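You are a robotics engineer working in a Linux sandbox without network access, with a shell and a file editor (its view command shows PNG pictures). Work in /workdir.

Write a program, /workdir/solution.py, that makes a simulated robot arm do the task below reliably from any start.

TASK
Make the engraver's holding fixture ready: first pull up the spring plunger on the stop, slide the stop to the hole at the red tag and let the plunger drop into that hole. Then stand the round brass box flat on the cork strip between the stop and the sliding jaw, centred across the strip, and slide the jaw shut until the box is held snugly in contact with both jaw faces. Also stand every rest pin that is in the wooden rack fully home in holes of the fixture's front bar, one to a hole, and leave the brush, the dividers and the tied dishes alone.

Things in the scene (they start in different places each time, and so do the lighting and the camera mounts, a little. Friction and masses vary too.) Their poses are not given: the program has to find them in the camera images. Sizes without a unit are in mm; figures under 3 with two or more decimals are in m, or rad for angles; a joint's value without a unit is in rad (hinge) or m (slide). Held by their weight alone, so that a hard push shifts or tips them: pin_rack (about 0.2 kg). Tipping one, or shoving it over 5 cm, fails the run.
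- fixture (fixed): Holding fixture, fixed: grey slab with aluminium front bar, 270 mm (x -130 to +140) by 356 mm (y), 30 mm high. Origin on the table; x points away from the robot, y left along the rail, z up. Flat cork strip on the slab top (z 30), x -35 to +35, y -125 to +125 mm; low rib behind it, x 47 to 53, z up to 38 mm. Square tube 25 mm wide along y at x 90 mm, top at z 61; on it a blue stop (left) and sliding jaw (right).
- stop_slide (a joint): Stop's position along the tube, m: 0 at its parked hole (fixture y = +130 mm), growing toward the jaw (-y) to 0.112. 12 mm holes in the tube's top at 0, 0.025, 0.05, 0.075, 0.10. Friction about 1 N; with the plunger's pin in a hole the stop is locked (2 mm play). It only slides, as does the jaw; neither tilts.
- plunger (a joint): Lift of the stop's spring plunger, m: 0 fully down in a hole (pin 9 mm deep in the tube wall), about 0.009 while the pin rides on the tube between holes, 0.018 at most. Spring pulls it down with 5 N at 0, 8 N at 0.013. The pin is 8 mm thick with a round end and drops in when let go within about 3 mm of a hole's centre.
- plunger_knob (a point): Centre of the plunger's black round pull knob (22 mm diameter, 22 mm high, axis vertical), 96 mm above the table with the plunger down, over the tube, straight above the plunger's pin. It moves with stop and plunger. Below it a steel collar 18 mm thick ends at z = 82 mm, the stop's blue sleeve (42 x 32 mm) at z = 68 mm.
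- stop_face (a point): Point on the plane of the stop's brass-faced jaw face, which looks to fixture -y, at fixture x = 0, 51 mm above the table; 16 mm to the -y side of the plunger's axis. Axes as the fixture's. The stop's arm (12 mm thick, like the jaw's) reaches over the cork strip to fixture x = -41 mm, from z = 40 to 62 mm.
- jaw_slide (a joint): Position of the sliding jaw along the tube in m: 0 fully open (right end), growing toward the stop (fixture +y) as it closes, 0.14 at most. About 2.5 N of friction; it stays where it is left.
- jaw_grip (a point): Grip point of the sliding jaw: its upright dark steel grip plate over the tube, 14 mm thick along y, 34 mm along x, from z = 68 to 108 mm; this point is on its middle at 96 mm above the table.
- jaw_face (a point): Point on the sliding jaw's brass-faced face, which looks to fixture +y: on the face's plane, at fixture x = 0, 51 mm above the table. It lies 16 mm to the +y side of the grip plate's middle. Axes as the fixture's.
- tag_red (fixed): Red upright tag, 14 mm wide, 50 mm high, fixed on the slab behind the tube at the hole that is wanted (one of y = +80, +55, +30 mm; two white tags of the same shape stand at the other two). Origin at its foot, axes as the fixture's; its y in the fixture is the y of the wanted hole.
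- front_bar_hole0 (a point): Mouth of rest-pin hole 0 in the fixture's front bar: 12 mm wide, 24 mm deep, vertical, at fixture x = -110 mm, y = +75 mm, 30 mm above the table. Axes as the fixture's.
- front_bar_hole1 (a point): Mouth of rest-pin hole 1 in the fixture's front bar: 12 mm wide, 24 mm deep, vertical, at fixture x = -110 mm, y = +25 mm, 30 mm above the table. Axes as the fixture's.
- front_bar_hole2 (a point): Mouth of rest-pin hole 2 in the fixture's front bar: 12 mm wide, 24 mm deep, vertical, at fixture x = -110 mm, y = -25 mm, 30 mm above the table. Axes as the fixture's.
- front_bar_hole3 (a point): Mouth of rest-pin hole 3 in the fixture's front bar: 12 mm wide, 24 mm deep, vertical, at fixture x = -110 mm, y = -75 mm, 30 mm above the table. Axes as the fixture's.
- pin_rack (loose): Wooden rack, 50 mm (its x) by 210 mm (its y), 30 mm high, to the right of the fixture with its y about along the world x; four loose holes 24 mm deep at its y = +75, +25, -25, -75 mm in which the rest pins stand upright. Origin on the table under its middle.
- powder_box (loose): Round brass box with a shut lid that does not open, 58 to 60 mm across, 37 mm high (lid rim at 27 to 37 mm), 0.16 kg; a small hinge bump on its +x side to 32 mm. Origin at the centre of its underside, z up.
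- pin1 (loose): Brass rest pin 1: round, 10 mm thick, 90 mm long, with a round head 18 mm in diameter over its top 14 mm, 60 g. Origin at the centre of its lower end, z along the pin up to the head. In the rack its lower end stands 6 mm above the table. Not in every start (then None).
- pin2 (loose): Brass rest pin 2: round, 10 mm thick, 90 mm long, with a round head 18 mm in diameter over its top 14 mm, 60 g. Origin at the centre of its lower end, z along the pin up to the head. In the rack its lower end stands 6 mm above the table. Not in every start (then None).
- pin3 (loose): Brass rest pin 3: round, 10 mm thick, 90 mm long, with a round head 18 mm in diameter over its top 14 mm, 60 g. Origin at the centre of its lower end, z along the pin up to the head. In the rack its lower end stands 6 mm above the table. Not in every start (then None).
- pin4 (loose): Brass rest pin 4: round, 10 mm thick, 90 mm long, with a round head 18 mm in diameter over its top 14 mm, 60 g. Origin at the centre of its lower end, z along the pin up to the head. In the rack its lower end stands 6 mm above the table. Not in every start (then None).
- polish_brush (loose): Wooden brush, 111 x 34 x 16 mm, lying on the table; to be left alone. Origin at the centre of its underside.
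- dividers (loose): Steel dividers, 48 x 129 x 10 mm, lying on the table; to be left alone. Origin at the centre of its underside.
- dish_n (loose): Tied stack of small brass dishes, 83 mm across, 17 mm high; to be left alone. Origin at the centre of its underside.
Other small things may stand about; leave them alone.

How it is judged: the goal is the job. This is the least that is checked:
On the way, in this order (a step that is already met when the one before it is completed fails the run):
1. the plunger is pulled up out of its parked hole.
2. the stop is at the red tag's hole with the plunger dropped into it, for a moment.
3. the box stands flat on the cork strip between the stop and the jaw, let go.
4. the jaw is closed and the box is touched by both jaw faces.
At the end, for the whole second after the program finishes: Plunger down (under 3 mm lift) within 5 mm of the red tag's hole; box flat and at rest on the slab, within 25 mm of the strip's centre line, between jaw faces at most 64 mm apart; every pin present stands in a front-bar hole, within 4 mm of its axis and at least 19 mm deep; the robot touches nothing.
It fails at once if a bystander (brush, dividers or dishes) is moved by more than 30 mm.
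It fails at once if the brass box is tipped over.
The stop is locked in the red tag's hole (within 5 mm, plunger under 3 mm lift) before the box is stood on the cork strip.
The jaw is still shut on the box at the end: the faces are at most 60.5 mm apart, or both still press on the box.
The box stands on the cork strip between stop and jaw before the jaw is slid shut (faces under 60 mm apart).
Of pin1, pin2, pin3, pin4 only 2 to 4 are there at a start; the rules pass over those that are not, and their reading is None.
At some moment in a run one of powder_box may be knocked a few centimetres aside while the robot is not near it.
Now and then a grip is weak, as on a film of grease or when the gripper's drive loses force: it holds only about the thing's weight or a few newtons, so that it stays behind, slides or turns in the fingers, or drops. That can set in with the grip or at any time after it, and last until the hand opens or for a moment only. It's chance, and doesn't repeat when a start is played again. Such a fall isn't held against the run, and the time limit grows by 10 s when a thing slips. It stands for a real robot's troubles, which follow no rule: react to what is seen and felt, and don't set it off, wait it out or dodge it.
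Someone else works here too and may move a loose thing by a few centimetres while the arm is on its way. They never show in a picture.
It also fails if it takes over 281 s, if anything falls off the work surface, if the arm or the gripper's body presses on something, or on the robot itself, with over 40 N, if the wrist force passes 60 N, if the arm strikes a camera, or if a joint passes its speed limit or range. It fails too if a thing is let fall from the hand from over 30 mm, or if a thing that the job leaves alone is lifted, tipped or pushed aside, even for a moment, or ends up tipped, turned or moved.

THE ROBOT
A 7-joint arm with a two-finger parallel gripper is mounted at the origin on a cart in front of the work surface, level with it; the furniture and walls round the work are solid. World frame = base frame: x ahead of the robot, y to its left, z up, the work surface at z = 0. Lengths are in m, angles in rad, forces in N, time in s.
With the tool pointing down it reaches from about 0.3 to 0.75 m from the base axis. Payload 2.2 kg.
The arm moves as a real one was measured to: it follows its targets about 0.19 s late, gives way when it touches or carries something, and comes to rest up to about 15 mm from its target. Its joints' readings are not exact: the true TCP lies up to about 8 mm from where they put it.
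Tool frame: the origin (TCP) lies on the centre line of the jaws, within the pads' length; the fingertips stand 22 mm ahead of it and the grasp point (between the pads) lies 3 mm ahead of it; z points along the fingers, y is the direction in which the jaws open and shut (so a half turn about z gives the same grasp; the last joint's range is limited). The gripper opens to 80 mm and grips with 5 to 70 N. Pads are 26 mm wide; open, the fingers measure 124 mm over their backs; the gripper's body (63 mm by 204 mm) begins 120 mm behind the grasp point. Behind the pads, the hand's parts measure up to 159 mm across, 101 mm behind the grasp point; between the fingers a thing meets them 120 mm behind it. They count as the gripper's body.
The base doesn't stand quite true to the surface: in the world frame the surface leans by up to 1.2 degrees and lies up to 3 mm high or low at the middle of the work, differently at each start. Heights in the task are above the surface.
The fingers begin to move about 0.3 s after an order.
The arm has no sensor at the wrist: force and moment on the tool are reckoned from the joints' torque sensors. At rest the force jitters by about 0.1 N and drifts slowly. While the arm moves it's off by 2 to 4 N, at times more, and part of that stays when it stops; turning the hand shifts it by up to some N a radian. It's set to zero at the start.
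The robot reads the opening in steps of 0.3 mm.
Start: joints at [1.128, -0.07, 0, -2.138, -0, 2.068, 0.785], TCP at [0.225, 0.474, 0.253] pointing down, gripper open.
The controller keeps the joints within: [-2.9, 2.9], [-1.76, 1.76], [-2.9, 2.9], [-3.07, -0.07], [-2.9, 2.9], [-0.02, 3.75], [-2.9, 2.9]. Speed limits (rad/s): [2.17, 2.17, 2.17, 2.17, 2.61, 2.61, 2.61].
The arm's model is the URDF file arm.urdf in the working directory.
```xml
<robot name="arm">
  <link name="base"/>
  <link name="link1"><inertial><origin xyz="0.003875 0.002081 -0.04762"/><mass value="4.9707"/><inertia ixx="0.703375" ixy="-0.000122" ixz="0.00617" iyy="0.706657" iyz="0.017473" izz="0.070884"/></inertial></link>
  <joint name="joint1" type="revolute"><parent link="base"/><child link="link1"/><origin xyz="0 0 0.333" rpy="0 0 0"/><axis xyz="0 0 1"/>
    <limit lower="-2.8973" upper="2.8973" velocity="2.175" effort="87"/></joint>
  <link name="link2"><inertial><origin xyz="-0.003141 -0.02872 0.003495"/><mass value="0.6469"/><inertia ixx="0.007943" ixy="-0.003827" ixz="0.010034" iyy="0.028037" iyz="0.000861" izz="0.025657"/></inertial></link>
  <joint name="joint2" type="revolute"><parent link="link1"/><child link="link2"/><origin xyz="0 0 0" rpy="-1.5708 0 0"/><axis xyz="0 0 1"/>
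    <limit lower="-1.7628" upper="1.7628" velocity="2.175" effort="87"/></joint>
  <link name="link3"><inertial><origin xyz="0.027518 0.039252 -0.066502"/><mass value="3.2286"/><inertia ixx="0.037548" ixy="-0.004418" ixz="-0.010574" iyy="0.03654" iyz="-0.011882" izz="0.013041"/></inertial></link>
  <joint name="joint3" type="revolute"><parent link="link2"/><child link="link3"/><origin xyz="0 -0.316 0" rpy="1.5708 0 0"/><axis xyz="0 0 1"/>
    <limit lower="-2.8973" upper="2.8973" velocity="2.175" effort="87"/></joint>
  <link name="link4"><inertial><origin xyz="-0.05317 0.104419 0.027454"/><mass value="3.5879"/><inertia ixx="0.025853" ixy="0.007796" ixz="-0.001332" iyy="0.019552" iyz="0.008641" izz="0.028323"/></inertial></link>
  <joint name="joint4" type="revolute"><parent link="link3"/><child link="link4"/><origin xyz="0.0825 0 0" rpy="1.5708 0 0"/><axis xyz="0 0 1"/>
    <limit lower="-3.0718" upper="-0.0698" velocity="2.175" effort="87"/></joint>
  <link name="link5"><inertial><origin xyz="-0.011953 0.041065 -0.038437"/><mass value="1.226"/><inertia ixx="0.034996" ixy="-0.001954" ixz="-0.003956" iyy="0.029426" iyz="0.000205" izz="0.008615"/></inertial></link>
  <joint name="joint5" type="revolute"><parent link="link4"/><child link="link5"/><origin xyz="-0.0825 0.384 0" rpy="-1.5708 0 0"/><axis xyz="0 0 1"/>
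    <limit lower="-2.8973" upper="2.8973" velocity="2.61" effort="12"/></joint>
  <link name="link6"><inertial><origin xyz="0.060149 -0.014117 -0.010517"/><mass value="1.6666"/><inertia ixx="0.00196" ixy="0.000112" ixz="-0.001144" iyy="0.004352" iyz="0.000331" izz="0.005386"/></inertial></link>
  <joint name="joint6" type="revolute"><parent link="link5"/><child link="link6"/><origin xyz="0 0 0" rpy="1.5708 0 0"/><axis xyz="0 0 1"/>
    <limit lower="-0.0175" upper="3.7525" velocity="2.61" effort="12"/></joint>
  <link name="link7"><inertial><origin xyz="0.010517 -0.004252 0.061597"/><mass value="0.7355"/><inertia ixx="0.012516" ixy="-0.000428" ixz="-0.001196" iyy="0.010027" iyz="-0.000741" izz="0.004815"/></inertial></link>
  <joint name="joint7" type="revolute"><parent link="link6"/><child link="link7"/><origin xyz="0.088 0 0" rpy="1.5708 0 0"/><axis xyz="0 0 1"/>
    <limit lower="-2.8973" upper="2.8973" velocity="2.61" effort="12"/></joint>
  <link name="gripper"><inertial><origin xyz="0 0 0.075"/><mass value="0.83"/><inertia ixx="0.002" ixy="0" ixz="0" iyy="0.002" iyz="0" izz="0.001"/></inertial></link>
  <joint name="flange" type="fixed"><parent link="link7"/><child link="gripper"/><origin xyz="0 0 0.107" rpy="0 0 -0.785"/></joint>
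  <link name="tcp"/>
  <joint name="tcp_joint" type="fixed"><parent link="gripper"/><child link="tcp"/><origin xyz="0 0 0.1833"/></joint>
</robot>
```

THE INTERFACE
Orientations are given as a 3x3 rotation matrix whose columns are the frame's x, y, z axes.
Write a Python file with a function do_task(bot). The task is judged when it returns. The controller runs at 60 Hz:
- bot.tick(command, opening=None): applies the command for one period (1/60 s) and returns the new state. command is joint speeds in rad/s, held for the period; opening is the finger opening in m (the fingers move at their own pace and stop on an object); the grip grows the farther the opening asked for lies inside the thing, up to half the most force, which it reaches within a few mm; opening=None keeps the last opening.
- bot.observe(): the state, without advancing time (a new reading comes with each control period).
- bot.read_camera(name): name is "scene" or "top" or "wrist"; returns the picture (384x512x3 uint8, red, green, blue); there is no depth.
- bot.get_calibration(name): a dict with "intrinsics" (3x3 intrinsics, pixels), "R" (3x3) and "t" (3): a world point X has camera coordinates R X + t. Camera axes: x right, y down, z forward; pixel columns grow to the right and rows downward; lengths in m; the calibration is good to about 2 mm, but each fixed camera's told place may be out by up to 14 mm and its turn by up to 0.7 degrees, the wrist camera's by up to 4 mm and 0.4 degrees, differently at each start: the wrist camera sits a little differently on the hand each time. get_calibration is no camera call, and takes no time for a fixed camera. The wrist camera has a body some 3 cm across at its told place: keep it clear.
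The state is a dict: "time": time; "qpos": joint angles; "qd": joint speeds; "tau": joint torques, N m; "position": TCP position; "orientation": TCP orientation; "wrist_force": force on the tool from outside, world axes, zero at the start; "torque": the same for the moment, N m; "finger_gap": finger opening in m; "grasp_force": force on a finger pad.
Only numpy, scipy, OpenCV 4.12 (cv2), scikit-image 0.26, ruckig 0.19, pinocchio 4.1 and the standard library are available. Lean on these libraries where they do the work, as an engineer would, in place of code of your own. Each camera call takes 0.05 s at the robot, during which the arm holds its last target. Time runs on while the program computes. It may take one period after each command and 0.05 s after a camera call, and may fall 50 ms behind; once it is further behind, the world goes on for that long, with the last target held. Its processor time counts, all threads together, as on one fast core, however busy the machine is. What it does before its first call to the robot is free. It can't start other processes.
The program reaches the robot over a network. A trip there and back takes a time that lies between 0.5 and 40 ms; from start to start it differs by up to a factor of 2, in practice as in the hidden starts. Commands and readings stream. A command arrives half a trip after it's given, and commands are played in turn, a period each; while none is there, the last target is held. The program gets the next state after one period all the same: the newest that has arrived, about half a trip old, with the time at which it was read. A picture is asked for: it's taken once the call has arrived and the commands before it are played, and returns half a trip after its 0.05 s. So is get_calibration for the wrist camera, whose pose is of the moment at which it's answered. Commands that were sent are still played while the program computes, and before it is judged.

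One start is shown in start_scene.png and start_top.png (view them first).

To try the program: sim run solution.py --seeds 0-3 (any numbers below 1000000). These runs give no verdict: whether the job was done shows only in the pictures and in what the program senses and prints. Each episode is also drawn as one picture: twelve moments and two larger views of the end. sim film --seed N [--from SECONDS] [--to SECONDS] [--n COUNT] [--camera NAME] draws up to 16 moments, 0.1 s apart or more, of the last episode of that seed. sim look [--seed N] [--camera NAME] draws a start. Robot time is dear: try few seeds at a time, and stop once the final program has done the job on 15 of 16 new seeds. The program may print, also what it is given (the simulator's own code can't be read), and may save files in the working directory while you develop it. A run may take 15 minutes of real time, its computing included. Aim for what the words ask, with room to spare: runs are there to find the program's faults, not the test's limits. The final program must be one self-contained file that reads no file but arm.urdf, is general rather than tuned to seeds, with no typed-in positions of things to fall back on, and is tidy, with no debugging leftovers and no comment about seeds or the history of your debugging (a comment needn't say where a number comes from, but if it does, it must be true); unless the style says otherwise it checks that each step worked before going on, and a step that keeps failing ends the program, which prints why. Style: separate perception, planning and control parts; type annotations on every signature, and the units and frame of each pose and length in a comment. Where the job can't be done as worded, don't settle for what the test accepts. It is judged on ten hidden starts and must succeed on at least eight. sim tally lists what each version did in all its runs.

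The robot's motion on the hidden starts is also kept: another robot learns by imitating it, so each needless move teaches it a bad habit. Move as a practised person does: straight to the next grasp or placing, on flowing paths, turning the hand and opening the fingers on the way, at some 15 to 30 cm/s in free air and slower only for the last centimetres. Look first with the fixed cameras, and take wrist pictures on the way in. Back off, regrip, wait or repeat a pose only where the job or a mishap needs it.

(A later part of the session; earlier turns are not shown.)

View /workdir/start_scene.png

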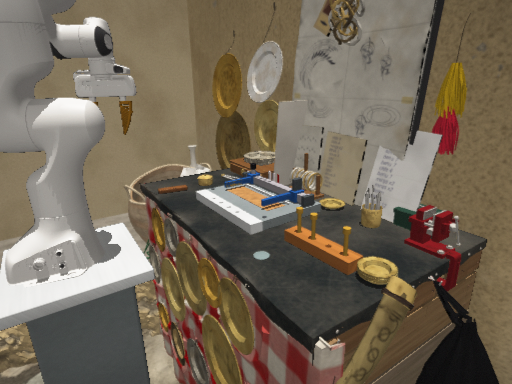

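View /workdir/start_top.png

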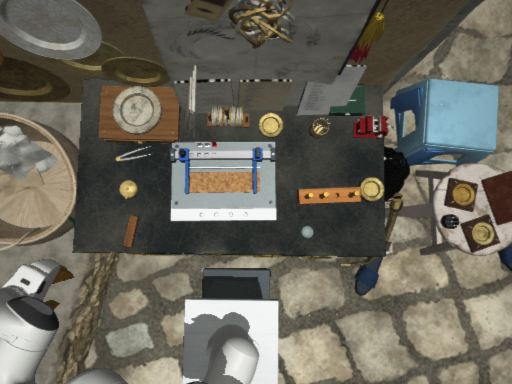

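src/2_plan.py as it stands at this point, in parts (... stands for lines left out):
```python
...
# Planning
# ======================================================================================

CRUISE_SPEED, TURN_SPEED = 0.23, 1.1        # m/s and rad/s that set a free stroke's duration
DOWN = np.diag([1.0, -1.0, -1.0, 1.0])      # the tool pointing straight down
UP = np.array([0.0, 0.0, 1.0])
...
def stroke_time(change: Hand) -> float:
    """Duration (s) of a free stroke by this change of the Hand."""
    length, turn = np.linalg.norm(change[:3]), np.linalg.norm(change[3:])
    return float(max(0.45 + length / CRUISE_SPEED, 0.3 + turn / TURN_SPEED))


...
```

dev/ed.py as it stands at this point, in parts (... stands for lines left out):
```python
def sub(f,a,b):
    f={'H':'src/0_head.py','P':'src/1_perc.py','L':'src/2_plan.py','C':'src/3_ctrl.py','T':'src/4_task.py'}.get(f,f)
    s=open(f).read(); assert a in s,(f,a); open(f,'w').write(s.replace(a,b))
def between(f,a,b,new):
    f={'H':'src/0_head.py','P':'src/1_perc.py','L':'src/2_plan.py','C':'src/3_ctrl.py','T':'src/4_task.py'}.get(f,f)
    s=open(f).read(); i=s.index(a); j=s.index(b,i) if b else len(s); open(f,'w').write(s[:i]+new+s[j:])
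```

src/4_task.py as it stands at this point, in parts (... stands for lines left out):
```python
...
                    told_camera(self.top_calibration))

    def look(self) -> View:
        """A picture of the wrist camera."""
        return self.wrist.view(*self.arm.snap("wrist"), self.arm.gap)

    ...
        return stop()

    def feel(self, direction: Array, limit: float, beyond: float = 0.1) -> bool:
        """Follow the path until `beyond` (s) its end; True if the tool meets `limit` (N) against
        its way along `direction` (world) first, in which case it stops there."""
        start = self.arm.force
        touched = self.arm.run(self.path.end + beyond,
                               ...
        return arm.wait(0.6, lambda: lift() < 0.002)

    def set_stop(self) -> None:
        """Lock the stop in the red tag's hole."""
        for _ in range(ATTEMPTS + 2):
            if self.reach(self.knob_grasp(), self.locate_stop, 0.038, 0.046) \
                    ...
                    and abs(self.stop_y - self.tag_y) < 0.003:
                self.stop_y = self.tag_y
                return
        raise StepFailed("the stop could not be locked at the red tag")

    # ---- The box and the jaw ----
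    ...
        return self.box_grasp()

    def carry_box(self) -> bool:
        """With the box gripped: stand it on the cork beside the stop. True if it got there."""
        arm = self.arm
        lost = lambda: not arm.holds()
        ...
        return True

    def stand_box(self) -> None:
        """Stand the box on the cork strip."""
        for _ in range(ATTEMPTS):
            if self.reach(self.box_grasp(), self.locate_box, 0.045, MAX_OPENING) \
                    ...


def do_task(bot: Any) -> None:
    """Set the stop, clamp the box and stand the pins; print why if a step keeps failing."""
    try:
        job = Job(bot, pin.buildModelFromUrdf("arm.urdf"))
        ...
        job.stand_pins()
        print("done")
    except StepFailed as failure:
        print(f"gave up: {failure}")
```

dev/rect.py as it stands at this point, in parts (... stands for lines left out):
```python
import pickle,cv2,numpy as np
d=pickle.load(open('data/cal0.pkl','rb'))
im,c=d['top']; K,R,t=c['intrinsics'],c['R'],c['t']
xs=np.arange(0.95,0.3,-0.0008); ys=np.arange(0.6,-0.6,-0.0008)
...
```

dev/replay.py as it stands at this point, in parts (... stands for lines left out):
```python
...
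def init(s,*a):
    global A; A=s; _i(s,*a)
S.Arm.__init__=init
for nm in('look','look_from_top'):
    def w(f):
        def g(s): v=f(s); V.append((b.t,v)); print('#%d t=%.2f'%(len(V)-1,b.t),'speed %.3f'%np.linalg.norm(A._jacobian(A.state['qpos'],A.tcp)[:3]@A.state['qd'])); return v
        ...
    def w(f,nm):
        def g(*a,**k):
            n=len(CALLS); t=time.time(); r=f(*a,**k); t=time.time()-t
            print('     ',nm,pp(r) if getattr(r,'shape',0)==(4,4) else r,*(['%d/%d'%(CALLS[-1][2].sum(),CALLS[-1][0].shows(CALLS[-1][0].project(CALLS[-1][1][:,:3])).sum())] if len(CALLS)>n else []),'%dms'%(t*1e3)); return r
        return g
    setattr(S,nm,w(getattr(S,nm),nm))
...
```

```bash
cd /workdir; PYTHONPATH=dev:$PYTHONPATH python - <<'E'
from ed import *
sub('P','''        return self.colours(pixels), self.shows(pixels)
''','''        return self.colours(pixels), self.shows(pixels)

    def without(self, rods: Sequence[tuple[Array, Array, float]]) -> View:
        """This wrist picture with rods (two ends in the world and a radius, m) hidden as well."""
        hidden = self.hidden.copy()
        for start, end, radius in rods:
            depth = local(self.camera, [start, end])[:, 2].min()
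            if depth > 0.05:
                a, b = self.project(np.array([start, end])).round().astype(int).tolist()
                cv2.line(hidden, a, b, 1, int(2.2 * radius * self.intrinsics[0, 0] / depth) + 1)
        return replace(self, hidden=hidden)
''')
sub('P','''# ---- Fine fit''','''def upright(view: View, top: Pose, parts: Sequence[tuple[float, float]], margin: float) -> Region:
    """What the camera sees of an upright round thing, drawn in the plane of its top (a pose in
    the world). `parts` are radius and depth below the top (m), from the top down."""
    eye = local(top, view.eye)
    region, start = disc(0.0), np.zeros(3)
    for radius, depth in parts:
        end = eye * depth / (eye[2] + depth)
        region = either(region, band(start, end, radius * eye[2] / (eye[2] + depth / 2) + margin))
        start = end
    return region


# ---- Fine fit''')
between('P',"def search_box","def find_hinge",'''def find_box(view: View, guess: Pose, span: Sequence[float], background: float,
             allowed: Callable[[Array], Array]) -> tuple[Pose, float]:
    """Pose in the world of the box, standing on the plane of `guess` within `span` (m) of it
    against a background of this hue, and the score of the match."""
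    rim, score = raised(guess, BOX_RIM_Z), 0.0
    for cell, reach in ((0.004, span), (0.001, (0.010, 0.010))):
        inner, outer = (upright(view, rim, [(BOX_RADIUS, 0.024)], m) for m in (0.0, 0.008))
        if cell > 0.001:
            inner, outer = disc(BOX_RADIUS), disc(BOX_RADIUS + 0.013)
        rim, score = search(view, rim, reach, 0.052, cell,
                            [(lambda rgb: is_brass(rgb, background), inner, outer)], allowed=allowed)
    return raised(rim, -BOX_RIM_Z), score


''')
sub('P',"BOX_RADIUS + np.linspace","BOX_RADIUS + np.linspace")
between('P',"def pins_shown","def pin_edges",'''def pins_shown(view: View, holder: Pose, x: float, background: float) -> Array:
    """For the four holes at this x (m) of the rack or fixture: how much of the shaft of a pin
    standing or leaning there shows as brass (0 to 1) against a background hue; NaN if hidden."""
    leans = 0.1 * np.array([(0, 0, 10), (1, 0, 10), (-1, 0, 10), (0, 1, 10), (0, -1, 10)])
    shafts = leans[:, None] * np.linspace(0.032, 0.062, 10)[:, None] + (x, 0, PIN_FOOT_Z)
    rgb, seen = view.sample(apply(holder, np.vstack([shafts + (0, y, 0) for y in HOLE_YS])))
    share = (is_brass(rgb, background) * seen).sum(axis=1) / np.maximum(seen.sum(axis=1), 5)
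    in_view = seen.mean(axis=1)[::len(leans)] > 0.6
    return np.where(in_view, share.reshape(len(HOLE_YS), -1).max(axis=1), np.nan)


def find_head(view: View, guess: Pose, background: float) -> Pose | None:
    """Pose in the world of a standing pin's top, at the height of `guess` and close to it,
    against a background of this hue."""
    parts = [(HEAD_RADIUS, HEAD_LENGTH), (PIN_RADIUS, 0.055)]
    inner, outer = (upright(view, guess, parts, margin) for margin in (0.0, 0.003))
    pose, score = search(view, guess, (0.015, 0.015), 0.022, 0.0007,
                         [(lambda rgb: is_brass(rgb, background), inner, outer)])
    return pose if score > 0.4 and view.shows(view.project(pose[None, :3, 3]))[0] else None


def find_lying_pin(view: View, guess: Pose, span: Sequence[float], background: float,
                   allowed: Callable[[Array], Array]) -> tuple[Pose, float]:
    """Pose in the world of a pin that lies on the plane of `guess` within `span` (m) of it, and
    the score of the match. The pose is on that plane under the pin's middle, x towards its foot."""
    inner, outer = (either(rectangle(PIN_LENGTH / 2 + m, PIN_RADIUS + m),
                           rectangle(HEAD_LENGTH / 2 + m, HEAD_RADIUS + m,
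                                     (HEAD_LENGTH - PIN_LENGTH) / 2)) for m in (0.0, 0.006))
    traits = [(lambda rgb: is_brass(rgb, background), inner, outer)]
    height = (PIN_RADIUS + HEAD_RADIUS) / 2
    axis, _ = search(view, raised(guess, height), span, 0.054, 0.003, traits,
                     np.radians(np.arange(0, 360, 10)), allowed)
    turns = np.radians([turn + flip for flip in (0, 180) for turn in (-6, -3, 0, 3, 6)])
    axis, score = search(view, axis, (0.008, 0.005), 0.054, 0.001, traits, turns)
    return raised(axis, -height), score


''')
between('P',"def fit_held_pin","",'''def fit_held_pin(view: View, guess: Pose) -> Pose | None:
    """Pose in the tool frame of the top of the pin in the hand, given a guess in that frame.
    The pin's y axis is along the tool's, so the pads leave it free along x and z and about y."""
    start = view.tool @ guess
    pose, matched = fit_pose(view, start, pin_edges(local(start, view.eye)),
                             [0.002, 0.0006, 0.004, 0.015, 0.08, 1e-6], (16, 8, 3, 2))
    seen = matched[:11].sum() >= 5 and matched.sum() >= 14
    return np.linalg.inv(view.tool) @ pose if seen else None


# ---- What is known of the scene ----

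REACH_CENTRE, REACH_SPAN = (0.53, 0.0, 0.0), (0.20, 0.48)   # m, world: where the arm can work
BOX_MATCH, PIN_MATCH, PIN_SHOWN = 0.42, 0.42, 0.5           # least scores that count


def need(value: Any, what: str) -> Any:
    """The result of a search, which must have found something."""
    if value is None:
        raise StepFailed(f"{what} was not found in the pictures")
    return value


class Scene:
    """Where things are. `fixture` is a pose in the world. All other poses and lengths (m) are in
    the fixture's frame, so they move along when the fixture is measured anew. The `see_` methods
    take a wrist picture and tell whether it showed the thing."""

    def __init__(self, top: View) -> None:
        centre = make_pose(REACH_CENTRE)
        rough = need(search_fixture(top, centre, REACH_SPAN, np.radians(np.arange(-24, 25, 4))),
                     "the fixture")
        self.fixture: Pose = need(
            fit_fixture(top, rough, [0.006] * 2 + [1e-6] * 3 + [0.04], (4, 2, 2)), "the fixture")
        self.close_up = False                      # has the wrist camera measured the fixture yet
        self.tag_y = find_tag(top, self.fixture)
        self.stop_y = STOP_PARKED_Y
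        self.jaw_y: float = need(find_slider(top, self.fixture, 1, (-0.14, 0.0)), "the jaw")
        box, score = find_box(top, centre, REACH_SPAN, WOOD_HUE, self.off_slab)
        self.box = self.inside(need(box if score > BOX_MATCH else None, "the box"))
        self.box_start = self.box                  # a free patch of table once the box has gone
        self.hinge: float | None = None            # rad, heading of the box's hinge, modulo pi
        rough = need(search_rack(top, centre, REACH_SPAN, np.radians(np.arange(-90, 90, 6)),
                                 self.off_slab), "the rack")
        self.rack = self.inside(need(fit_rack(top, rough), "the rack"))
        self.in_rack = np.zeros(len(HOLE_YS), bool)   # per hole: does a pin stand in it
        self.in_bar = np.zeros(len(HOLE_YS), bool)
        self.heads: dict[int, Pose] = {}           # tops of pins as seen, by hole, in the rack's frame
        self.fallen = np.eye(4)                    # a lying pin, or where one was lost
        self._count_rack(top)

    def inside(self, pose: Pose) -> Pose:
        """A pose in the world, in the fixture's frame."""
        return np.linalg.inv(self.fixture) @ pose

    def off_slab(self, points: Array) -> Array:
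        """Which points (m, world) lie beside the fixture."""
        x, y, _ = np.moveaxis(local(self.fixture, points), -1, 0)
        return (x < SLAB_X[0]) | (x > SLAB_X[1]) | (np.abs(y) > SLAB_HALF_Y)

    def on_slab(self, points: Array) -> Array:
        """Which points (m, world) lie over the fixture."""
        return ~self.off_slab(points)

    def pin_top(self, hole: int) -> Pose:
        """Top of the pin in a hole of the rack."""
        return self.rack @ self.heads.get(hole, make_pose((0, HOLE_YS[hole], PIN_TOP_Z)))

    def next_pin(self) -> int:
        """The filled hole of the rack that is nearest to the front bar, if any is filled."""
        ways = [np.linalg.norm(self.pin_top(hole)[:2, 3] - (BAR_HOLE_X, 0)) + (not filled)
                for hole, filled in enumerate(self.in_rack)]
        return int(np.argmin(ways))

    def rods(self) -> list[tuple[Array, Array, float]]:
        """What stands up from the table and the slab, as rods: two ends and a radius."""
        feet = [apply(self.rack, (0, y, 0)) for y in np.array(HOLE_YS)[self.in_rack]] \\
            + [np.array([BAR_HOLE_X, y, 0]) for y in np.array(HOLE_YS)[self.in_bar]]
        rods = [(foot + (0, 0, SLAB_TOP), foot + (0, 0, PIN_TOP_Z), HEAD_RADIUS) for foot in feet]
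        rods.append((self.box[:3, 3], self.box[:3, 3] + (0, 0, BOX_HEIGHT), BOX_RADIUS))
        for y, side in ((self.stop_y, -1), (self.jaw_y, 1)):
            arm_y = y + side * (FACE_OFFSET - ARM_THICK / 2)
            rods.append((np.array([ARM_END_X, arm_y, ARM_TOP]), np.array([TUBE_X, arm_y, ARM_TOP]),
                         ARM_THICK))
            rods.append((np.array([TUBE_X, y, TUBE_TOP]), np.array([TUBE_X, y, HANDLE_TOP]),
                         SLEEVE_HALF_X))
        rods.append((np.array([TUBE_X, -SLAB_HALF_Y, SLEEVE_TOP]),
                     np.array([TUBE_X, SLAB_HALF_Y, SLEEVE_TOP]), TUBE_HALF))
        return rods

    def _on_either_level(self, view: View, near: Pose, span: Sequence[float],
                         find: Callable[..., tuple[Pose, float]]) -> tuple[Pose, float]:
        """The better match of a brass thing on the table or on the slab, and its score."""
        cork = hue_of(view, self.fixture, CORK_HALF_X, 0.125, SLAB_TOP)
        found = []
        for z, hue, allowed in ((0.0, WOOD_HUE, self.off_slab), (SLAB_TOP, cork + 0.04, self.on_slab)):
            plane = self.fixture @ make_pose((near[0, 3], near[1, 3], z))
            corners = [(i * span[0], j * span[1], 0) for i in (-1, 0, 1) for j in (-1, 0, 1)]
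            if allowed(apply(plane, corners)).any():
                found.append(find(view, plane, span, hue, allowed))
        pose, score = max(found, key=lambda match: match[1])
        return self.inside(pose), score

    def _count_rack(self, view: View) -> float:
        """Note which holes of the rack are filled; return the hue of its wood."""
        rack = self.fixture @ self.rack
        hue = hue_of(view, rack, RACK_HALF_X, RACK_HALF_Y, RACK_TOP)
        shown = pins_shown(view, rack, 0.0, hue)
        self.in_rack = np.where(np.isnan(shown), self.in_rack, shown > PIN_SHOWN)
        return hue

    def see_fixture(self, view: View) -> bool:
        """Measure the fixture."""
        if self.close_up:
            pose = fit_fixture(view, self.fixture, [0.003] * 3 + [0.006] * 3, (9, 5, 3, 2))
        else:
            pose = search_fixture(view, self.fixture, (0.045, 0.045), (0.0,))
            if pose is not None:
                pose = fit_fixture(view, pose, [0.006] * 3 + [0.015] * 3, (12, 8, 4, 2))
        if pose is not None:
            self.fixture, self.close_up = pose, True
        return pose is not None

    def see_stop(self, view: View) -> bool:
        """Measure the fixture, the red tag and the stop."""
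        if not self.see_fixture(view):
            return False
        self.tag_y = find_tag(view, self.fixture) or self.tag_y
        y = find_slider(view, self.fixture, -1, (0.012, 0.140))
        self.stop_y = self.stop_y if y is None else y
        return y is not None

    def see_jaw(self, view: View) -> bool:
        """Measure the fixture and the jaw."""
        if not self.see_fixture(view):
            return False
        y = find_slider(view, self.fixture, 1, (-0.14, self.stop_y - 0.045))
        self.jaw_y = self.jaw_y if y is None else y
        return y is not None

    def see_box(self, view: View, span: Sequence[float] = (0.08, 0.08)) -> bool:
        """Measure the box within `span` (m) of where it last was."""
        box, score = self._on_either_level(view, self.box, span, find_box)
        if score < BOX_MATCH:
            return False
        self.box = box
        if self.hinge is None and box[2, 3] < SLAB_TOP / 2:
            self.hinge = find_hinge(view, self.fixture @ box)
        return True

    def see_rack(self, view: View) -> bool:
        """Measure the rack, which holes are filled, and the head of the next pin."""
        self.see_fixture(view)
        guess = self.fixture @ self.rack
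        rack = fit_rack(view, guess)
        if rack is None:
            rough = search_rack(view, guess, (0.06, 0.06), np.radians([-16, -8, 0, 8, 16]),
                                self.off_slab)
            rack = None if rough is None else fit_rack(view, rough)
        if rack is None:
            return False
        self.rack = self.inside(rack)
        hue, hole = self._count_rack(view), self.next_pin()
        head = find_head(view, rack @ make_pose((0, HOLE_YS[hole], PIN_TOP_Z)), hue)
        if head is None or not self.in_rack[hole]:
            return False
        self.heads[hole] = np.linalg.inv(rack) @ head
        return True

    def see_bar(self, view: View) -> bool:
        """Note which holes of the front bar are filled."""
        if not self.see_fixture(view):
            return False
        shown = pins_shown(view, self.fixture, BAR_HOLE_X, 0.0)
        self.in_bar = np.where(np.isnan(shown), self.in_bar, shown > PIN_SHOWN)
        return not np.isnan(shown).any()

    def see_fallen(self, view: View, span: Sequence[float] = (0.04, 0.04)) -> bool:
        """Measure a lying pin within `span` (m) of where it last was."""
        rods = [(apply(self.fixture, a), apply(self.fixture, b), r) for a, b, r in self.rods()]
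        pose, score = self._on_either_level(view.without(rods), self.fallen, span, find_lying_pin)
        if score > PIN_MATCH:
            self.fallen = pose
        return score > PIN_MATCH


''')
sub('P',"def is_brass(rgb: Array, background: float = 0.46)","def is_brass(rgb: Array, background: float = WOOD_HUE)")
sub('P',"GAMMA = 2.2 ","WOOD_HUE = 0.46     # upper end of the wood's usual hue, see `yellowness`\nGAMMA = 2.2 ")
sub('P','"""World heading (rad, modulo pi) of the line through the box\'s hinge and the clasp opposite."""','"""Heading (rad, modulo pi) about `box`, a pose in the world, of the line through the box\'s\n    hinge and the clasp opposite."""')
sub('P',"return heading(box) + angles[np.argmax(bump)] if","return float(angles[np.argmax(bump)]) if")
sub('H',"dataclass, field, replace","dataclass, replace")
sub('H',"SLEEVE_HALF_X, SLEEVE_HALF_Y, SLEEVE_TOP = 0.021, 0.016, 0.068","SLEEVE_HALF_X, SLEEVE_TOP = 0.021, 0.068")
sub('L',"CRUISE_SPEED, TURN_SPEED = 0.23, 1.1","CRUISE_SPEED, TURN_SPEED = 0.21, 1.1")
sub('L',"max(0.45 + length","max(0.42 + length")
open('src/2_plan.py','a').write('''# ---- Grasps and placings, each as a Hand ----

RAIL_TILT = np.radians(25)     # over the tube the hand leans back, clear of what stands behind
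BOX_GRIP_Z = 0.034             # m, TCP above the box's underside
BOX_PLAY = 0.005               # m left between box and stop on setting it down
HINGE_ANGLE = np.radians(40)   # grip to hinge: neither the pads nor the jaw faces meet the bump
PIN_GRIP_DEPTH = 0.005         # m, TCP below a standing pin's top
SCOOP_TILT = np.radians(45)    # a lying pin is taken at this slant, so it can be turned upright
OVER_ALL = HANDLE_TOP + FINGERTIP + 0.010   # m, TCP height at which the fingers clear everything


def knob_grasp(scene: Scene) -> Hand:
    """On the plunger's knob, the pads facing along the tube."""
    return hand_at(scene.fixture, (TUBE_X - 0.002, scene.stop_y, KNOB_Z + 0.005), tilt=RAIL_TILT)


def plate_grasp(scene: Scene) -> Hand:
    """On the jaw's grip plate."""
    return hand_at(scene.fixture, (TUBE_X - 0.002, scene.jaw_y, PLATE_Z + 0.008), tilt=RAIL_TILT)


def box_grasp(scene: Scene) -> Hand:
    """On the box: askew to its hinge on the table, parallel to the jaws on the fixture."""
    on_table = scene.box[2, 3] < SLAB_TOP / 2
    askew = wrap(scene.hinge or 0.0, np.pi) - HINGE_ANGLE if on_table else 0.0
    return hand_at(scene.fixture, scene.box[:3, 3] + (0, 0, BOX_GRIP_Z), np.pi / 2 + askew)


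def box_place(scene: Scene) -> Array:
    """Where the box is stood (m, fixture frame)."""
    return np.array([0.0, scene.stop_y - FACE_OFFSET - BOX_PLAY - BOX_RADIUS, SLAB_TOP])


def jaw_shut_y(scene: Scene) -> float:
    """Fixture y (m) of the grip plate when the jaw holds the box against the stop."""
    return scene.stop_y - 2 * FACE_OFFSET - 2 * BOX_RADIUS


def pin_grasp(scene: Scene) -> Hand:
    """On the head of the rack's next pin."""
    return hand_at(scene.fixture @ scene.pin_top(scene.next_pin()), (0, 0, -PIN_GRIP_DEPTH))


def shaft_grasp(scene: Scene, reverse: bool) -> Hand:
    """From straight above on a lying pin's middle, the fingertips just over what it lies on."""
    return hand_at(scene.fixture @ scene.fallen, (-0.005, 0, FINGERTIP + 0.006), np.pi * reverse)


def scoop_grasp(scene: Scene) -> Hand:
    """At a slant on a lying pin's head, the fingers pointing towards its foot and the pads'
    lower corner just over the table."""
    corner = np.array([(HEAD_LENGTH - PIN_LENGTH) / 2 + 0.003, 0.0, 0.0015])
    ahead = np.array([np.sin(SCOOP_TILT), 0.0, -np.cos(SCOOP_TILT)])
    across = np.array([np.cos(SCOOP_TILT), 0.0, np.sin(SCOOP_TILT)])
    return hand_at(scene.fixture @ scene.fallen, corner - FINGERTIP * ahead + PAD_HALF * across,
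                   tilt=SCOOP_TILT)


def lying_top(scene: Scene) -> Pose:
    """Pose in the world of the lying pin's top, with z from foot to head and x upwards."""
    slope = (HEAD_RADIUS - PIN_RADIUS) / (PIN_LENGTH - HEAD_LENGTH)
    return scene.fixture @ scene.fallen \\
        @ make_pose((-PIN_LENGTH / 2, 0, HEAD_RADIUS), (0, slope - np.pi / 2, 0))


def insertion(scene: Scene, held: Pose, eye: Array, hole: int, above: float) -> Hand:
    """Holds a pin upright with its foot `above` (m) the front bar. `held`, the pin's top, and the
    camera's place `eye` (m) are in the tool frame. The foot is on the camera's line of sight to
    the hole: along that line it meets the hole even if its distance was misjudged."""
    tool = scene.fixture @ make_pose((BAR_HOLE_X, HOLE_YS[hole], SLAB_TOP + PIN_LENGTH)) \\
        @ np.linalg.inv(held)
    sight = tool[:3, :3] @ (eye - apply(held, (0, 0, -PIN_LENGTH)))
    return hand_of(tool) + np.r_[sight * above / (sight @ scene.fixture[:3, 2]), 0, 0, 0]


def clearance(scene: Scene, start: Array, end: Array) -> float:
    """Height (m) above the table that a pin's foot needs between two points of the fixture frame."""
    tops = [max(a[2], b[2]) for a, b, radius in scene.rods()
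            if band(start, end, radius + 0.015)(*np.linspace(a, b, 12).T[:2]).any()]
    return max([SLAB_TOP] + [top + 0.008 for top in tops])


def lookout(scene: Scene, point: Array, eye: Array) -> Hand:
    """Shows the wrist camera (at `eye`, m, tool frame) the surroundings of a point of the
    fixture frame, staying in front of the tube."""
    return hand_at(scene.fixture, (np.clip(point[0] - eye[0], -0.19, 0.02), point[1], 0.20))


''')
sub('C','''        self.wait(1.5, closed)
        return self.holds() and self.gap < width + 0.005
''','''        self.wait(1.2, closed)
        self.relax()
        return self.firm() and self.gap < width + 0.005

    def firm(self) -> bool:
        """Whether something is held with the full grip."""
        return self.holds() and self.state["grasp_force"] > FIRM_GRIP
''')
sub('C','self.state["grasp_force"] > 15.0 or self.gap < self.opening + 0.001)','self.firm() or self.gap < self.opening + 0.001)')
sub('C',"FORCE_LIMIT =","FIRM_GRIP = 15.0        # N on a pad\nFORCE_LIMIT =")
sub('C','True once it is held.','True once it is held firmly.')
sub('C',"EXPOSURE = 0.05         # s that a camera call takes","PICTURE_AGE = 0.046     # s from a picture to the first reading after it")
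sub('C',"- EXPOSURE -","- PICTURE_AGE -")
E
cat > src/4_task.py <<'E'
# ======================================================================================
# The task
# ======================================================================================

ATTEMPTS = 5
PLUNGER_LIFT, PLUNGER_PULL = 0.014, 8.0   # m, and the N that hold it there
BOX_WEIGHT, PIN_WEIGHT, JAW_FRICTION = 1.6, 0.6, 2.5   # N
PIN_OPENING = 0.036                       # m
SEARCH_STEPS = ((0, 0), (-0.13, 0), (0.13, 0), (0, -0.22), (0, 0.22))   # m, fixture x and y


class Job:
    """The steps of the task. Each one checks its result and tries again if need be."""

    def __init__(self, bot: Any, model: pin.Model) -> None:
        self.arm = Arm(bot, model)
        self.path = self.arm.path
        calibration = bot.get_calibration("wrist")
        picture, tool = self.arm.snap("wrist")
        self.wrist = WristCamera(picture, calibration, tool, self.arm.gap)
        self.eye = self.wrist.mount[:3, 3]   # m, tool frame
        calibration = bot.get_calibration("top")
        picture, _ = self.arm.snap("top")
        self.scene = Scene(View(picture.astype(np.float32), np.asarray(calibration["intrinsics"]),
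                                told_camera(calibration)))
        self.missing = 0   # pins that have left the rack and stand in no hole

    # ---- Moves that the steps share ----

    def look(self) -> View:
        """A picture of the wrist camera."""
        return self.wrist.view(*self.arm.snap("wrist"), self.arm.gap)

    def here(self) -> Array:
        """The TCP in the fixture's frame (m)."""
        return local(self.scene.fixture, self.arm.position)

    def level(self, height: float) -> float:
        """World z (m) of a height above the table, where the hand is going."""
        x, y, _ = local(self.scene.fixture, self.path.goal[:3])
        return float(apply(self.scene.fixture, (x, y, height))[2])

    def lift_off(self, clear: float, top: float, early: float = 0.2,
                 stop: Callable[[], bool] = lambda: False) -> bool:
        """Start straight up to a TCP height `top` (m) above the table. Return `early` (s) before
        the height `clear` (m) is passed, so that the next stroke gathers way meanwhile.
        True if `stop` cut that short."""
        self.arm.yielding = False
        self.path.shift(self.scene.fixture[:3, 2] * max(0.0, self.level(top) - self.path.goal[2]))
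        return self.arm.run(self.path.time_at_height(self.level(clear)) - early, stop)

    def feel(self, direction: Array, limit: float, beyond: float = 0.1) -> bool:
        """Follow the path until `beyond` (s) its end; True if the tool meets `limit` (N) against
        its way along `direction` (world) first, in which case it stops there."""
        start = self.arm.force
        touched = self.arm.run(self.path.end + beyond,
                               lambda: (start - self.arm.force) @ direction > limit)
        if touched:
            self.arm.relax()
        return touched

    def reach(self, grasp: Callable[[Scene], Hand], see: Callable[[View], bool],
              hover: Sequence[float], opening: float, cruise: float = 0.0) -> bool:
        """Take the open hand to a grasp, coming in from the offset `hover` (m, world) and aiming
        anew with pictures taken on the way. False if they do not show the thing, or if the
        fingers land on something. `cruise` is the least TCP height (m) on the way."""
        offset = np.r_[hover, 0.0, 0.0, 0.0]
        self.arm.opening = opening
        self.path.travel(grasp(self.scene) + offset, self.level(cruise))
        for lead in (0.75, 0.35, 0.15, 0.0, -0.2):
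            self.arm.run(self.path.end - lead)
            seen = see(self.look())
            change = grasp(self.scene) + offset - self.path.goal
            self.path.steer(self.path.goal + change)
            if seen and lead < 0.5 and np.linalg.norm(change[:3]) < 0.010:
                self.path.add(-offset, 0.5 + np.linalg.norm(offset) / 0.2, self.path.end - 0.4)
                return not self.feel(-UP, 7.0, -0.2)
        return False

    def pick_up(self, weight: float, clear: float, top: float) -> bool:
        """Start lifting the gripped thing (N) as `lift_off` does. If the grip gives way on the
        first centimetres, put the thing back and return False."""
        start = self.arm.position
        self.arm.exert(weight * UP, 0.2)
        if not self.lift_off(clear, top, 0.1, lambda: not self.arm.firm()):
            return True
        print("the grip gave way on lifting")
        self.arm.relax()
        if self.arm.holds():
            self.path.shift(start - self.arm.position)
            self.feel(-UP, 4.0)
        return False

    def set_down(self, drop: float, start: float) -> bool:
        """From a time (s) on the path, lower the held thing by about `drop` (m), the last
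        millimetres slowly; True once it is felt to stand."""
        down = -self.scene.fixture[:3, 2]
        self.path.shift((drop - 0.005) * down, 0.55 + drop / 0.2, start)
        self.path.shift(0.016 * down, 0.8, self.path.end - 0.4)
        self.arm.run(start)
        return self.feel(down, 4.5)

    def let_go(self, opening: float, clear: float = OVER_ALL - 0.008,
               lean: Array | None = None) -> None:
        """Take the load off what is held, but for a `lean` (m, world), open to `opening` (m) and
        start up to a TCP height `clear` (m) above the table."""
        self.arm.yielding = True
        self.arm.exert(np.zeros(3), 0.2)
        self.arm.relax(lean)
        self.arm.release(opening)
        self.lift_off(clear, max(clear + 0.018, OVER_ALL))

    def search_for(self, near: Array, found: Callable[[View, Pose], bool], what: str) -> None:
        """Look down from places around a point (m, fixture frame) until `found` holds for a
        picture and the pose (fixture frame) that it is centred on."""
        self.arm.opening = MAX_OPENING
        for step in SEARCH_STEPS:
            point = near + (*step, 0.0)
            self.path.travel(lookout(self.scene, point, self.eye))
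            self.arm.run()
            view = self.look()
            self.scene.see_fixture(view)
            if found(view, make_pose(point)):
                return
        raise StepFailed(f"{what} cannot be found")

    # ---- The stop ----

    def move_stop(self, goal_y: float) -> bool:
        """With the knob gripped: pull the plunger, slide it to fixture y `goal_y` (m) and let it
        down. True if it went all the way down there."""
        arm, up, along = self.arm, self.scene.fixture[:3, 2], self.scene.fixture[:3, 1]
        start, unloaded = arm.position, arm.force

        def lift() -> float:
            return (arm.position - start) @ up

        self.path.shift(PLUNGER_LIFT * up, 0.5)
        arm.exert(PLUNGER_PULL * up, 0.35)
        if not arm.wait(1.5, lambda: lift() > PLUNGER_LIFT - 0.003) or not arm.holds() \
                or (unloaded - arm.force) @ up < 0.4 * PLUNGER_PULL:
            return False
        way = goal_y - local(self.scene.fixture, start)[1]
        self.path.shift(way * along, 0.6 + abs(way) / 0.14)
        if self.feel(np.sign(way) * along, 10.0, -0.15):
            return False
        self.path.shift(-PLUNGER_LIFT * up, 0.6)
        arm.exert(np.zeros(3), 0.8)
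        arm.run()
        return arm.wait(0.6, lambda: lift() < 0.002)

    def set_stop(self) -> None:
        """Lock the stop in the red tag's hole."""
        scene = self.scene
        for _ in range(ATTEMPTS):
            dropped = self.reach(knob_grasp, scene.see_stop, (0, 0, 0.038), 0.046, OVER_ALL) \
                and self.arm.grip(KNOB_WIDTH) and self.move_stop(need(scene.tag_y, "the red tag"))
            self.let_go(0.046)
            seen = scene.see_stop(self.look())
            # The plunger's spring drops it into a hole that is this near.
            if seen and abs(scene.stop_y - scene.tag_y) < (0.0045 if dropped else 0.0025):
                scene.stop_y = scene.tag_y
                return
            print("the stop is not locked at the red tag yet")
        raise StepFailed("the stop could not be locked at the red tag")

    # ---- The box and the jaw ----

    def box_in_place(self) -> bool:
        """Whether the box was last seen on the cork's centre line between stop and jaw."""
        x, y, z = self.scene.box[:3, 3]
        return z > SLAB_TOP / 2 and abs(x) < 0.012 and self.scene.jaw_y < y < self.scene.stop_y

    def carry_box(self) -> bool:
        """With the box gripped: stand it on the cork beside the stop. True if it got there."""
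        arm, scene = self.arm, self.scene
        hover = ARM_TOP - SLAB_TOP + 0.014

        def above() -> Hand:
            return hand_at(scene.fixture, box_place(scene) + (0, 0, BOX_GRIP_Z + hover), np.pi / 2)

        top = SLAB_TOP + BOX_GRIP_Z + hover
        far = np.linalg.norm(scene.box[:3, 3] - box_place(scene)) > 0.2
        if not self.pick_up(BOX_WEIGHT, BOX_GRIP_Z + SLAB_TOP if far else top - 0.008, top):
            return False
        self.path.travel(above())
        if not arm.run(self.path.end - 0.4, lambda: not arm.holds()):
            scene.see_fixture(self.look())
            self.path.steer(above())
            self.set_down(hover, self.path.end - 0.25)
        scene.box = make_pose(self.here() * (1, 1, 0) + (0, 0, SLAB_TOP))
        return arm.holds() and self.here()[2] < SLAB_TOP + BOX_GRIP_Z + 0.026

    def find_lost_box(self) -> None:
        """Look for the box around where it last was."""
        def found(view: View, centre: Pose) -> bool:
            self.scene.box = centre
            return self.scene.see_box(view, (0.13, 0.2))

        self.scene.hinge = None
        self.search_for(self.scene.box[:3, 3], found, "the box")

    def stand_box(self) -> None:
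        """Stand the box on the cork strip."""
        scene = self.scene
        for attempt in range(ATTEMPTS):
            if attempt and not scene.see_box(self.look()):
                self.find_lost_box()
            beside = scene.off_slab(apply(scene.fixture, scene.box[:3, 3])) and scene.box[1, 3] > 0.25
            hover = 0.045 if beside else OVER_ALL - BOX_GRIP_Z - scene.box[2, 3]
            stood = self.reach(box_grasp, scene.see_box, (0, 0, hover), MAX_OPENING) \
                and self.arm.grip(2 * BOX_RADIUS) and self.carry_box()
            self.let_go(MAX_OPENING - 0.004, OVER_ALL - 0.025 if stood else OVER_ALL)
            if stood:
                return
            print("the box is not on the cork yet")
            self.arm.run()
        raise StepFailed("the box could not be stood on the cork strip")

    def slide_jaw(self, goal_y: float, press: bool, see: Callable[[View], bool]) -> bool:
        """Slide the jaw to fixture y `goal_y` (m) and, if asked to, press on beyond it. True if
        it was moved and, when pressing, felt to stall."""
        arm, scene = self.arm, self.scene
        if not (self.reach(plate_grasp, see, (0, 0, 0.036), 0.040, OVER_ALL)
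                and (not press or self.box_in_place()) and arm.grip(PLATE_THICK)):
            self.let_go(0.040)
            return False
        way = goal_y - self.here()[1]
        along = scene.fixture[:3, 1] * (1.0 if press else np.sign(way))
        arm.exert(JAW_FRICTION * along, 0.2)
        self.path.shift(scene.fixture[:3, 1] * (way - 0.010 * press), 0.5 + abs(way) / 0.16)
        if press:
            self.path.shift(0.030 * along, 0.9, self.path.end - 0.4)
        stalled = self.feel(along, 13.0, 0.0) or arm.lag @ along < -0.004
        self.let_go(0.036, lean=0.002 * along * press)
        scene.see_jaw(self.look())
        return stalled == press

    def see_jaw_and_box(self, view: View) -> bool:
        """Measure the jaw, and the box too if it shows."""
        seen = self.scene.see_jaw(view)
        self.scene.see_box(view, (0.06, 0.06))
        return seen

    def clamped(self) -> bool:
        """Whether the box was last seen in place with the jaw shut on it."""
        return self.box_in_place() and abs(self.scene.jaw_y - jaw_shut_y(self.scene)) < 0.006

    def clamp_box(self) -> None:
        """Stand the box between stop and jaw and shut the jaw on it."""
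        scene = self.scene
        for _ in range(ATTEMPTS):
            if scene.jaw_y > jaw_shut_y(scene) + 0.006:   # the jaw met no box
                self.slide_jaw(jaw_shut_y(scene) - 0.030, False, scene.see_jaw)
                self.find_lost_box()
            if not self.box_in_place():
                if scene.jaw_y > jaw_shut_y(scene) - 0.020:
                    self.slide_jaw(jaw_shut_y(scene) - 0.030, False, scene.see_jaw)
                self.stand_box()
            if self.slide_jaw(jaw_shut_y(scene), True, self.see_jaw_and_box) and self.clamped():
                return
            print("the jaw is not shut on the box yet")
        raise StepFailed("the jaw could not be shut on the box")

    # ---- The pins ----

    def free_hole(self) -> int:
        """The bar's hole for the pin in the hand: the holes nearest the rack are used, the
        farthest of them first, so that no pin is carried over another."""
        free = np.flatnonzero(~self.scene.in_bar)
        return int(free[-min(len(free), self.scene.in_rack.sum() + self.missing)])

    def insert_pin(self, held: Pose, height: float) -> None:
        """Carry a lifted pin, its foot `height` (m) above the table, and stand it in the front
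        bar. `held` is the pose of its top in the tool frame."""
        arm, scene, hole = self.arm, self.scene, self.free_hole()

        def lost() -> bool:
            return not arm.holds()

        def over(above: float) -> Hand:
            return insertion(scene, held, self.eye, hole, above)

        def aim(above: float) -> float:
            nonlocal held
            view = self.look()
            scene.see_fixture(view)
            seen = fit_held_pin(view, held)
            held = held if seen is None else seen
            change = over(above) - self.path.goal
            self.path.steer(self.path.goal + change)
            return float(np.linalg.norm(change[:2]))

        above = max(0.022, height - SLAB_TOP)
        self.path.travel(over(above))
        arm.run(self.path.end - 0.4, lost)
        for attempt in range(ATTEMPTS):
            if lost():
                break
            aim(above)
            self.path.add(over(0.008) - self.path.goal, None, self.path.end - 0.35)
            for lead in (0.15, 0.0, 0.0):
                if arm.run(self.path.end - lead, lost) or aim(0.008) < 0.0015:
                    break
            if lost():
                break
            slant = np.linalg.norm((over(1.0) - over(0.0))[:2])
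            self.path.add(over(-0.0006 / slant) - self.path.goal, 0.5, self.path.end - 0.15)
            self.set_down(SLAB_TOP - PIN_FOOT_Z - 0.002, self.path.end - 0.2)
            foot = local(scene.fixture, apply(arm.pose @ held, (0, 0, -PIN_LENGTH)))
            if foot[2] < PIN_FOOT_Z + 0.012:
                scene.in_bar[hole] = True
                self.missing -= 1
                break
            print("the pin has not gone into its hole yet")
            above = SLAB_TOP - PIN_FOOT_Z
            self.path.shift(scene.fixture[:3, 2] * (SLAB_TOP + above - foot[2]))
            arm.run(self.path.end - 0.1, lost)
        else:
            raise StepFailed("a pin does not go into the front bar")
        scene.fallen = make_pose(self.here())
        self.let_go(PIN_OPENING, PIN_TOP_Z + FINGERTIP + 0.006)

    def fetch_from_rack(self) -> None:
        """Take the rack's next pin to the front bar."""
        scene = self.scene
        if not (self.reach(pin_grasp, scene.see_rack, (-0.018, 0, 0.042), PIN_OPENING)
                and self.arm.grip(2 * HEAD_RADIUS)):
            self.let_go(PIN_OPENING)
            return
        source = scene.next_pin()
        scene.in_rack[source] = False
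        scene.heads.pop(source)
        self.missing += 1
        scene.fallen = make_pose(self.here())
        height = clearance(scene, self.here(), np.array([BAR_HOLE_X, HOLE_YS[self.free_hole()], 0]))
        hang = PIN_LENGTH - PIN_GRIP_DEPTH
        if self.pick_up(PIN_WEIGHT, hang + height + 0.003, hang + max(height + 0.01, 0.055)):
            self.insert_pin(make_pose((0, 0, -PIN_GRIP_DEPTH)) @ DOWN, height)
        else:
            self.let_go(PIN_OPENING)
            self.arm.run()
            self.recount(self.look())

    def recount(self, view: View) -> None:
        """Count the pins in the rack and the bar again, and with them the missing ones."""
        scene = self.scene
        total = scene.in_rack.sum() + scene.in_bar.sum() + self.missing
        scene.see_rack(view)
        scene.see_bar(view)
        self.missing = max(0, total - scene.in_rack.sum() - scene.in_bar.sum())

    def lay_out_fallen(self, spot: Pose) -> None:
        """Take the lying pin from above and lay it on a spot (fixture frame), foot along its x."""
        arm, scene = self.arm, self.scene
        reverse = abs(heading(scene.fallen)) > np.pi / 2 and heading(scene.fallen) < 0

        def grasp(now: Scene) -> Hand:
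            return shaft_grasp(now, reverse)

        hover = OVER_ALL - FINGERTIP - scene.fallen[2, 3]
        self.reach(grasp, scene.see_fallen, (0, 0, hover), 0.032)
        if self.here()[2] < OVER_ALL - 0.03:
            self.path.shift(-0.040 * UP, 1.5, self.path.end - 0.2)
            self.feel(-UP, 4.0)
            self.path.shift(0.001 * UP, 0.2)
            if arm.grip(2 * PIN_RADIUS + 0.006) and self.pick_up(PIN_WEIGHT, OVER_ALL, OVER_ALL + 0.02):
                scene.fallen = spot
                self.path.travel(grasp(scene) + 0.03 * HEIGHT)
                if arm.run(self.path.end - 0.3, lambda: not arm.holds()):
                    scene.fallen = make_pose(self.here())
                else:
                    self.set_down(0.034, self.path.now)
        self.let_go(0.032)

    def fetch_fallen(self) -> None:
        """Find a dropped pin, lay it where the hand has room to take it at a slant, and take it
        from there to the front bar."""
        scene = self.scene

        def found(view: View, centre: Pose) -> bool:
            self.recount(view)
            scene.fallen = centre
            return not self.missing or scene.see_fallen(view, (0.12, 0.2))

        self.search_for(scene.fallen[:3, 3], found, "a dropped pin")
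        if not self.missing:
            return
        spot = make_pose(scene.box_start[:3, 3] * (1, 1, 0), (0, 0, np.pi / 2))
        off = np.linalg.inv(spot) @ scene.fallen
        if np.linalg.norm(off[:3, 3]) > 0.05 or abs(heading(off)) > 0.5:
            self.lay_out_fallen(spot)
            if scene.fallen is not spot:
                return
        hover = scene.fixture[:3, :3] @ (0, -0.02, 0.05)
        if self.reach(scoop_grasp, scene.see_fallen, hover, PIN_OPENING) \
                and self.arm.grip(2 * HEAD_RADIUS):
            held = np.linalg.inv(self.arm.pose) @ lying_top(scene)
            height = HANDLE_TOP + 0.012
            if self.pick_up(PIN_WEIGHT, height, height + PIN_LENGTH):
                self.insert_pin(make_pose(held[:3, 3] * (1, 0, 1), (0, np.arctan2(
                    held[0, 2], held[2, 2]) + np.pi, 0)) @ DOWN, height)
                return
        self.let_go(PIN_OPENING)

    def stand_pins(self) -> None:
        """Stand every pin in the front bar."""
        scene, setbacks = self.scene, 0
        while self.missing or scene.in_rack.any():
            standing = scene.in_bar.sum()
            if self.missing:
                self.fetch_fallen()
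            else:
                self.fetch_from_rack()
            setbacks = setbacks + 1 if scene.in_bar.sum() <= standing else 0
            if setbacks > ATTEMPTS:
                raise StepFailed("a pin could not be brought to the front bar")

    # ---- The whole ----

    def run(self) -> None:
        """Do the task, and put right what a last look shows to be amiss."""
        self.set_stop()
        for _ in range(ATTEMPTS):
            if not self.clamped():
                self.clamp_box()
            self.stand_pins()
            self.arm.run(self.path.end + 0.1)
            view = self.look()
            self.recount(view)
            self.see_jaw_and_box(view)
            if self.clamped() and not self.missing and not self.scene.in_rack.any():
                return
            print("the last look shows something amiss")
        raise StepFailed("the fixture does not stay ready")


def do_task(bot: Any) -> None:
    """Set the stop, clamp the box and stand the pins; print why if a step keeps failing."""
    try:
        job = Job(bot, pin.buildModelFromUrdf("arm.urdf"))
        job.run()
        print(f"done: stop locked, box clamped, {job.scene.in_bar.sum()} pins in the front bar")
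    except StepFailed as failure:
        print(f"gave up: {failure}")
E
sed -i "s/for nm in('look','look_from_top')/for nm in('look',)/; s/pp(r) if getattr(r,'shape',0)==(4,4) else r,/pp(r) if getattr(r,'shape',0)==(4,4) else (pp(r[0]),round(r[1],2)) if isinstance(r,tuple) else r,/" dev/replay.py
cat > dev/t4.py <<'E'
import sys; sys.path.insert(0,'dev')
from views import *
c=pickle.load(open('data/cal0.pkl','rb'))['top'][1]
fb=S.find_box; sc=[]
def g(*a): r=fb(*a); sc.append(r[1]); return r
S.find_box=g
sr=S.search
def g2(*a,**k): r=sr(*a,**k); sc.append(r[1]); return r
S.search=g2
for i in range(48):
    v=S.View(cv2.imread(f'data/look/t{i}.png')[...,::-1].astype('f4'),c['intrinsics'],S.told_camera(c)); sc.clear(); t=time.time()
    try: s=S.Scene(v); print(i,pp(s.fixture)[:2],pp(s.fixture)[5],s.tag_y,round(s.jaw_y,3),'box',pp(s.box)[:2],'rack',pp(s.rack)[:2],pp(s.rack)[5],S.pins_shown(v,s.fixture@s.rack,0,S.hue_of(v,s.fixture@s.rack,.025,.105,.03)),np.round(sc,2),round(time.time()-t,2))
    except Exception as e: print(i,'FAIL',e,sc)
V=views('r22194935'); s=S.Scene(V[0])
for k,v in enumerate(V[1:],1):
    if k not in(4,5): s.see_fixture(v)
    if k==7: s.box=S.make_pose((0,-.02,.03))
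    if k>3: sc.clear(); t=time.time(); ok=s.see_box(v); print(k,ok,pp(s.box)[:3],pp(s.fixture@s.box)[:2],np.round(sc,2),s.hinge,round(time.time()-t,3),S.pins_shown(v,s.fixture,-.11,0))
E
python dev/t4.py
```

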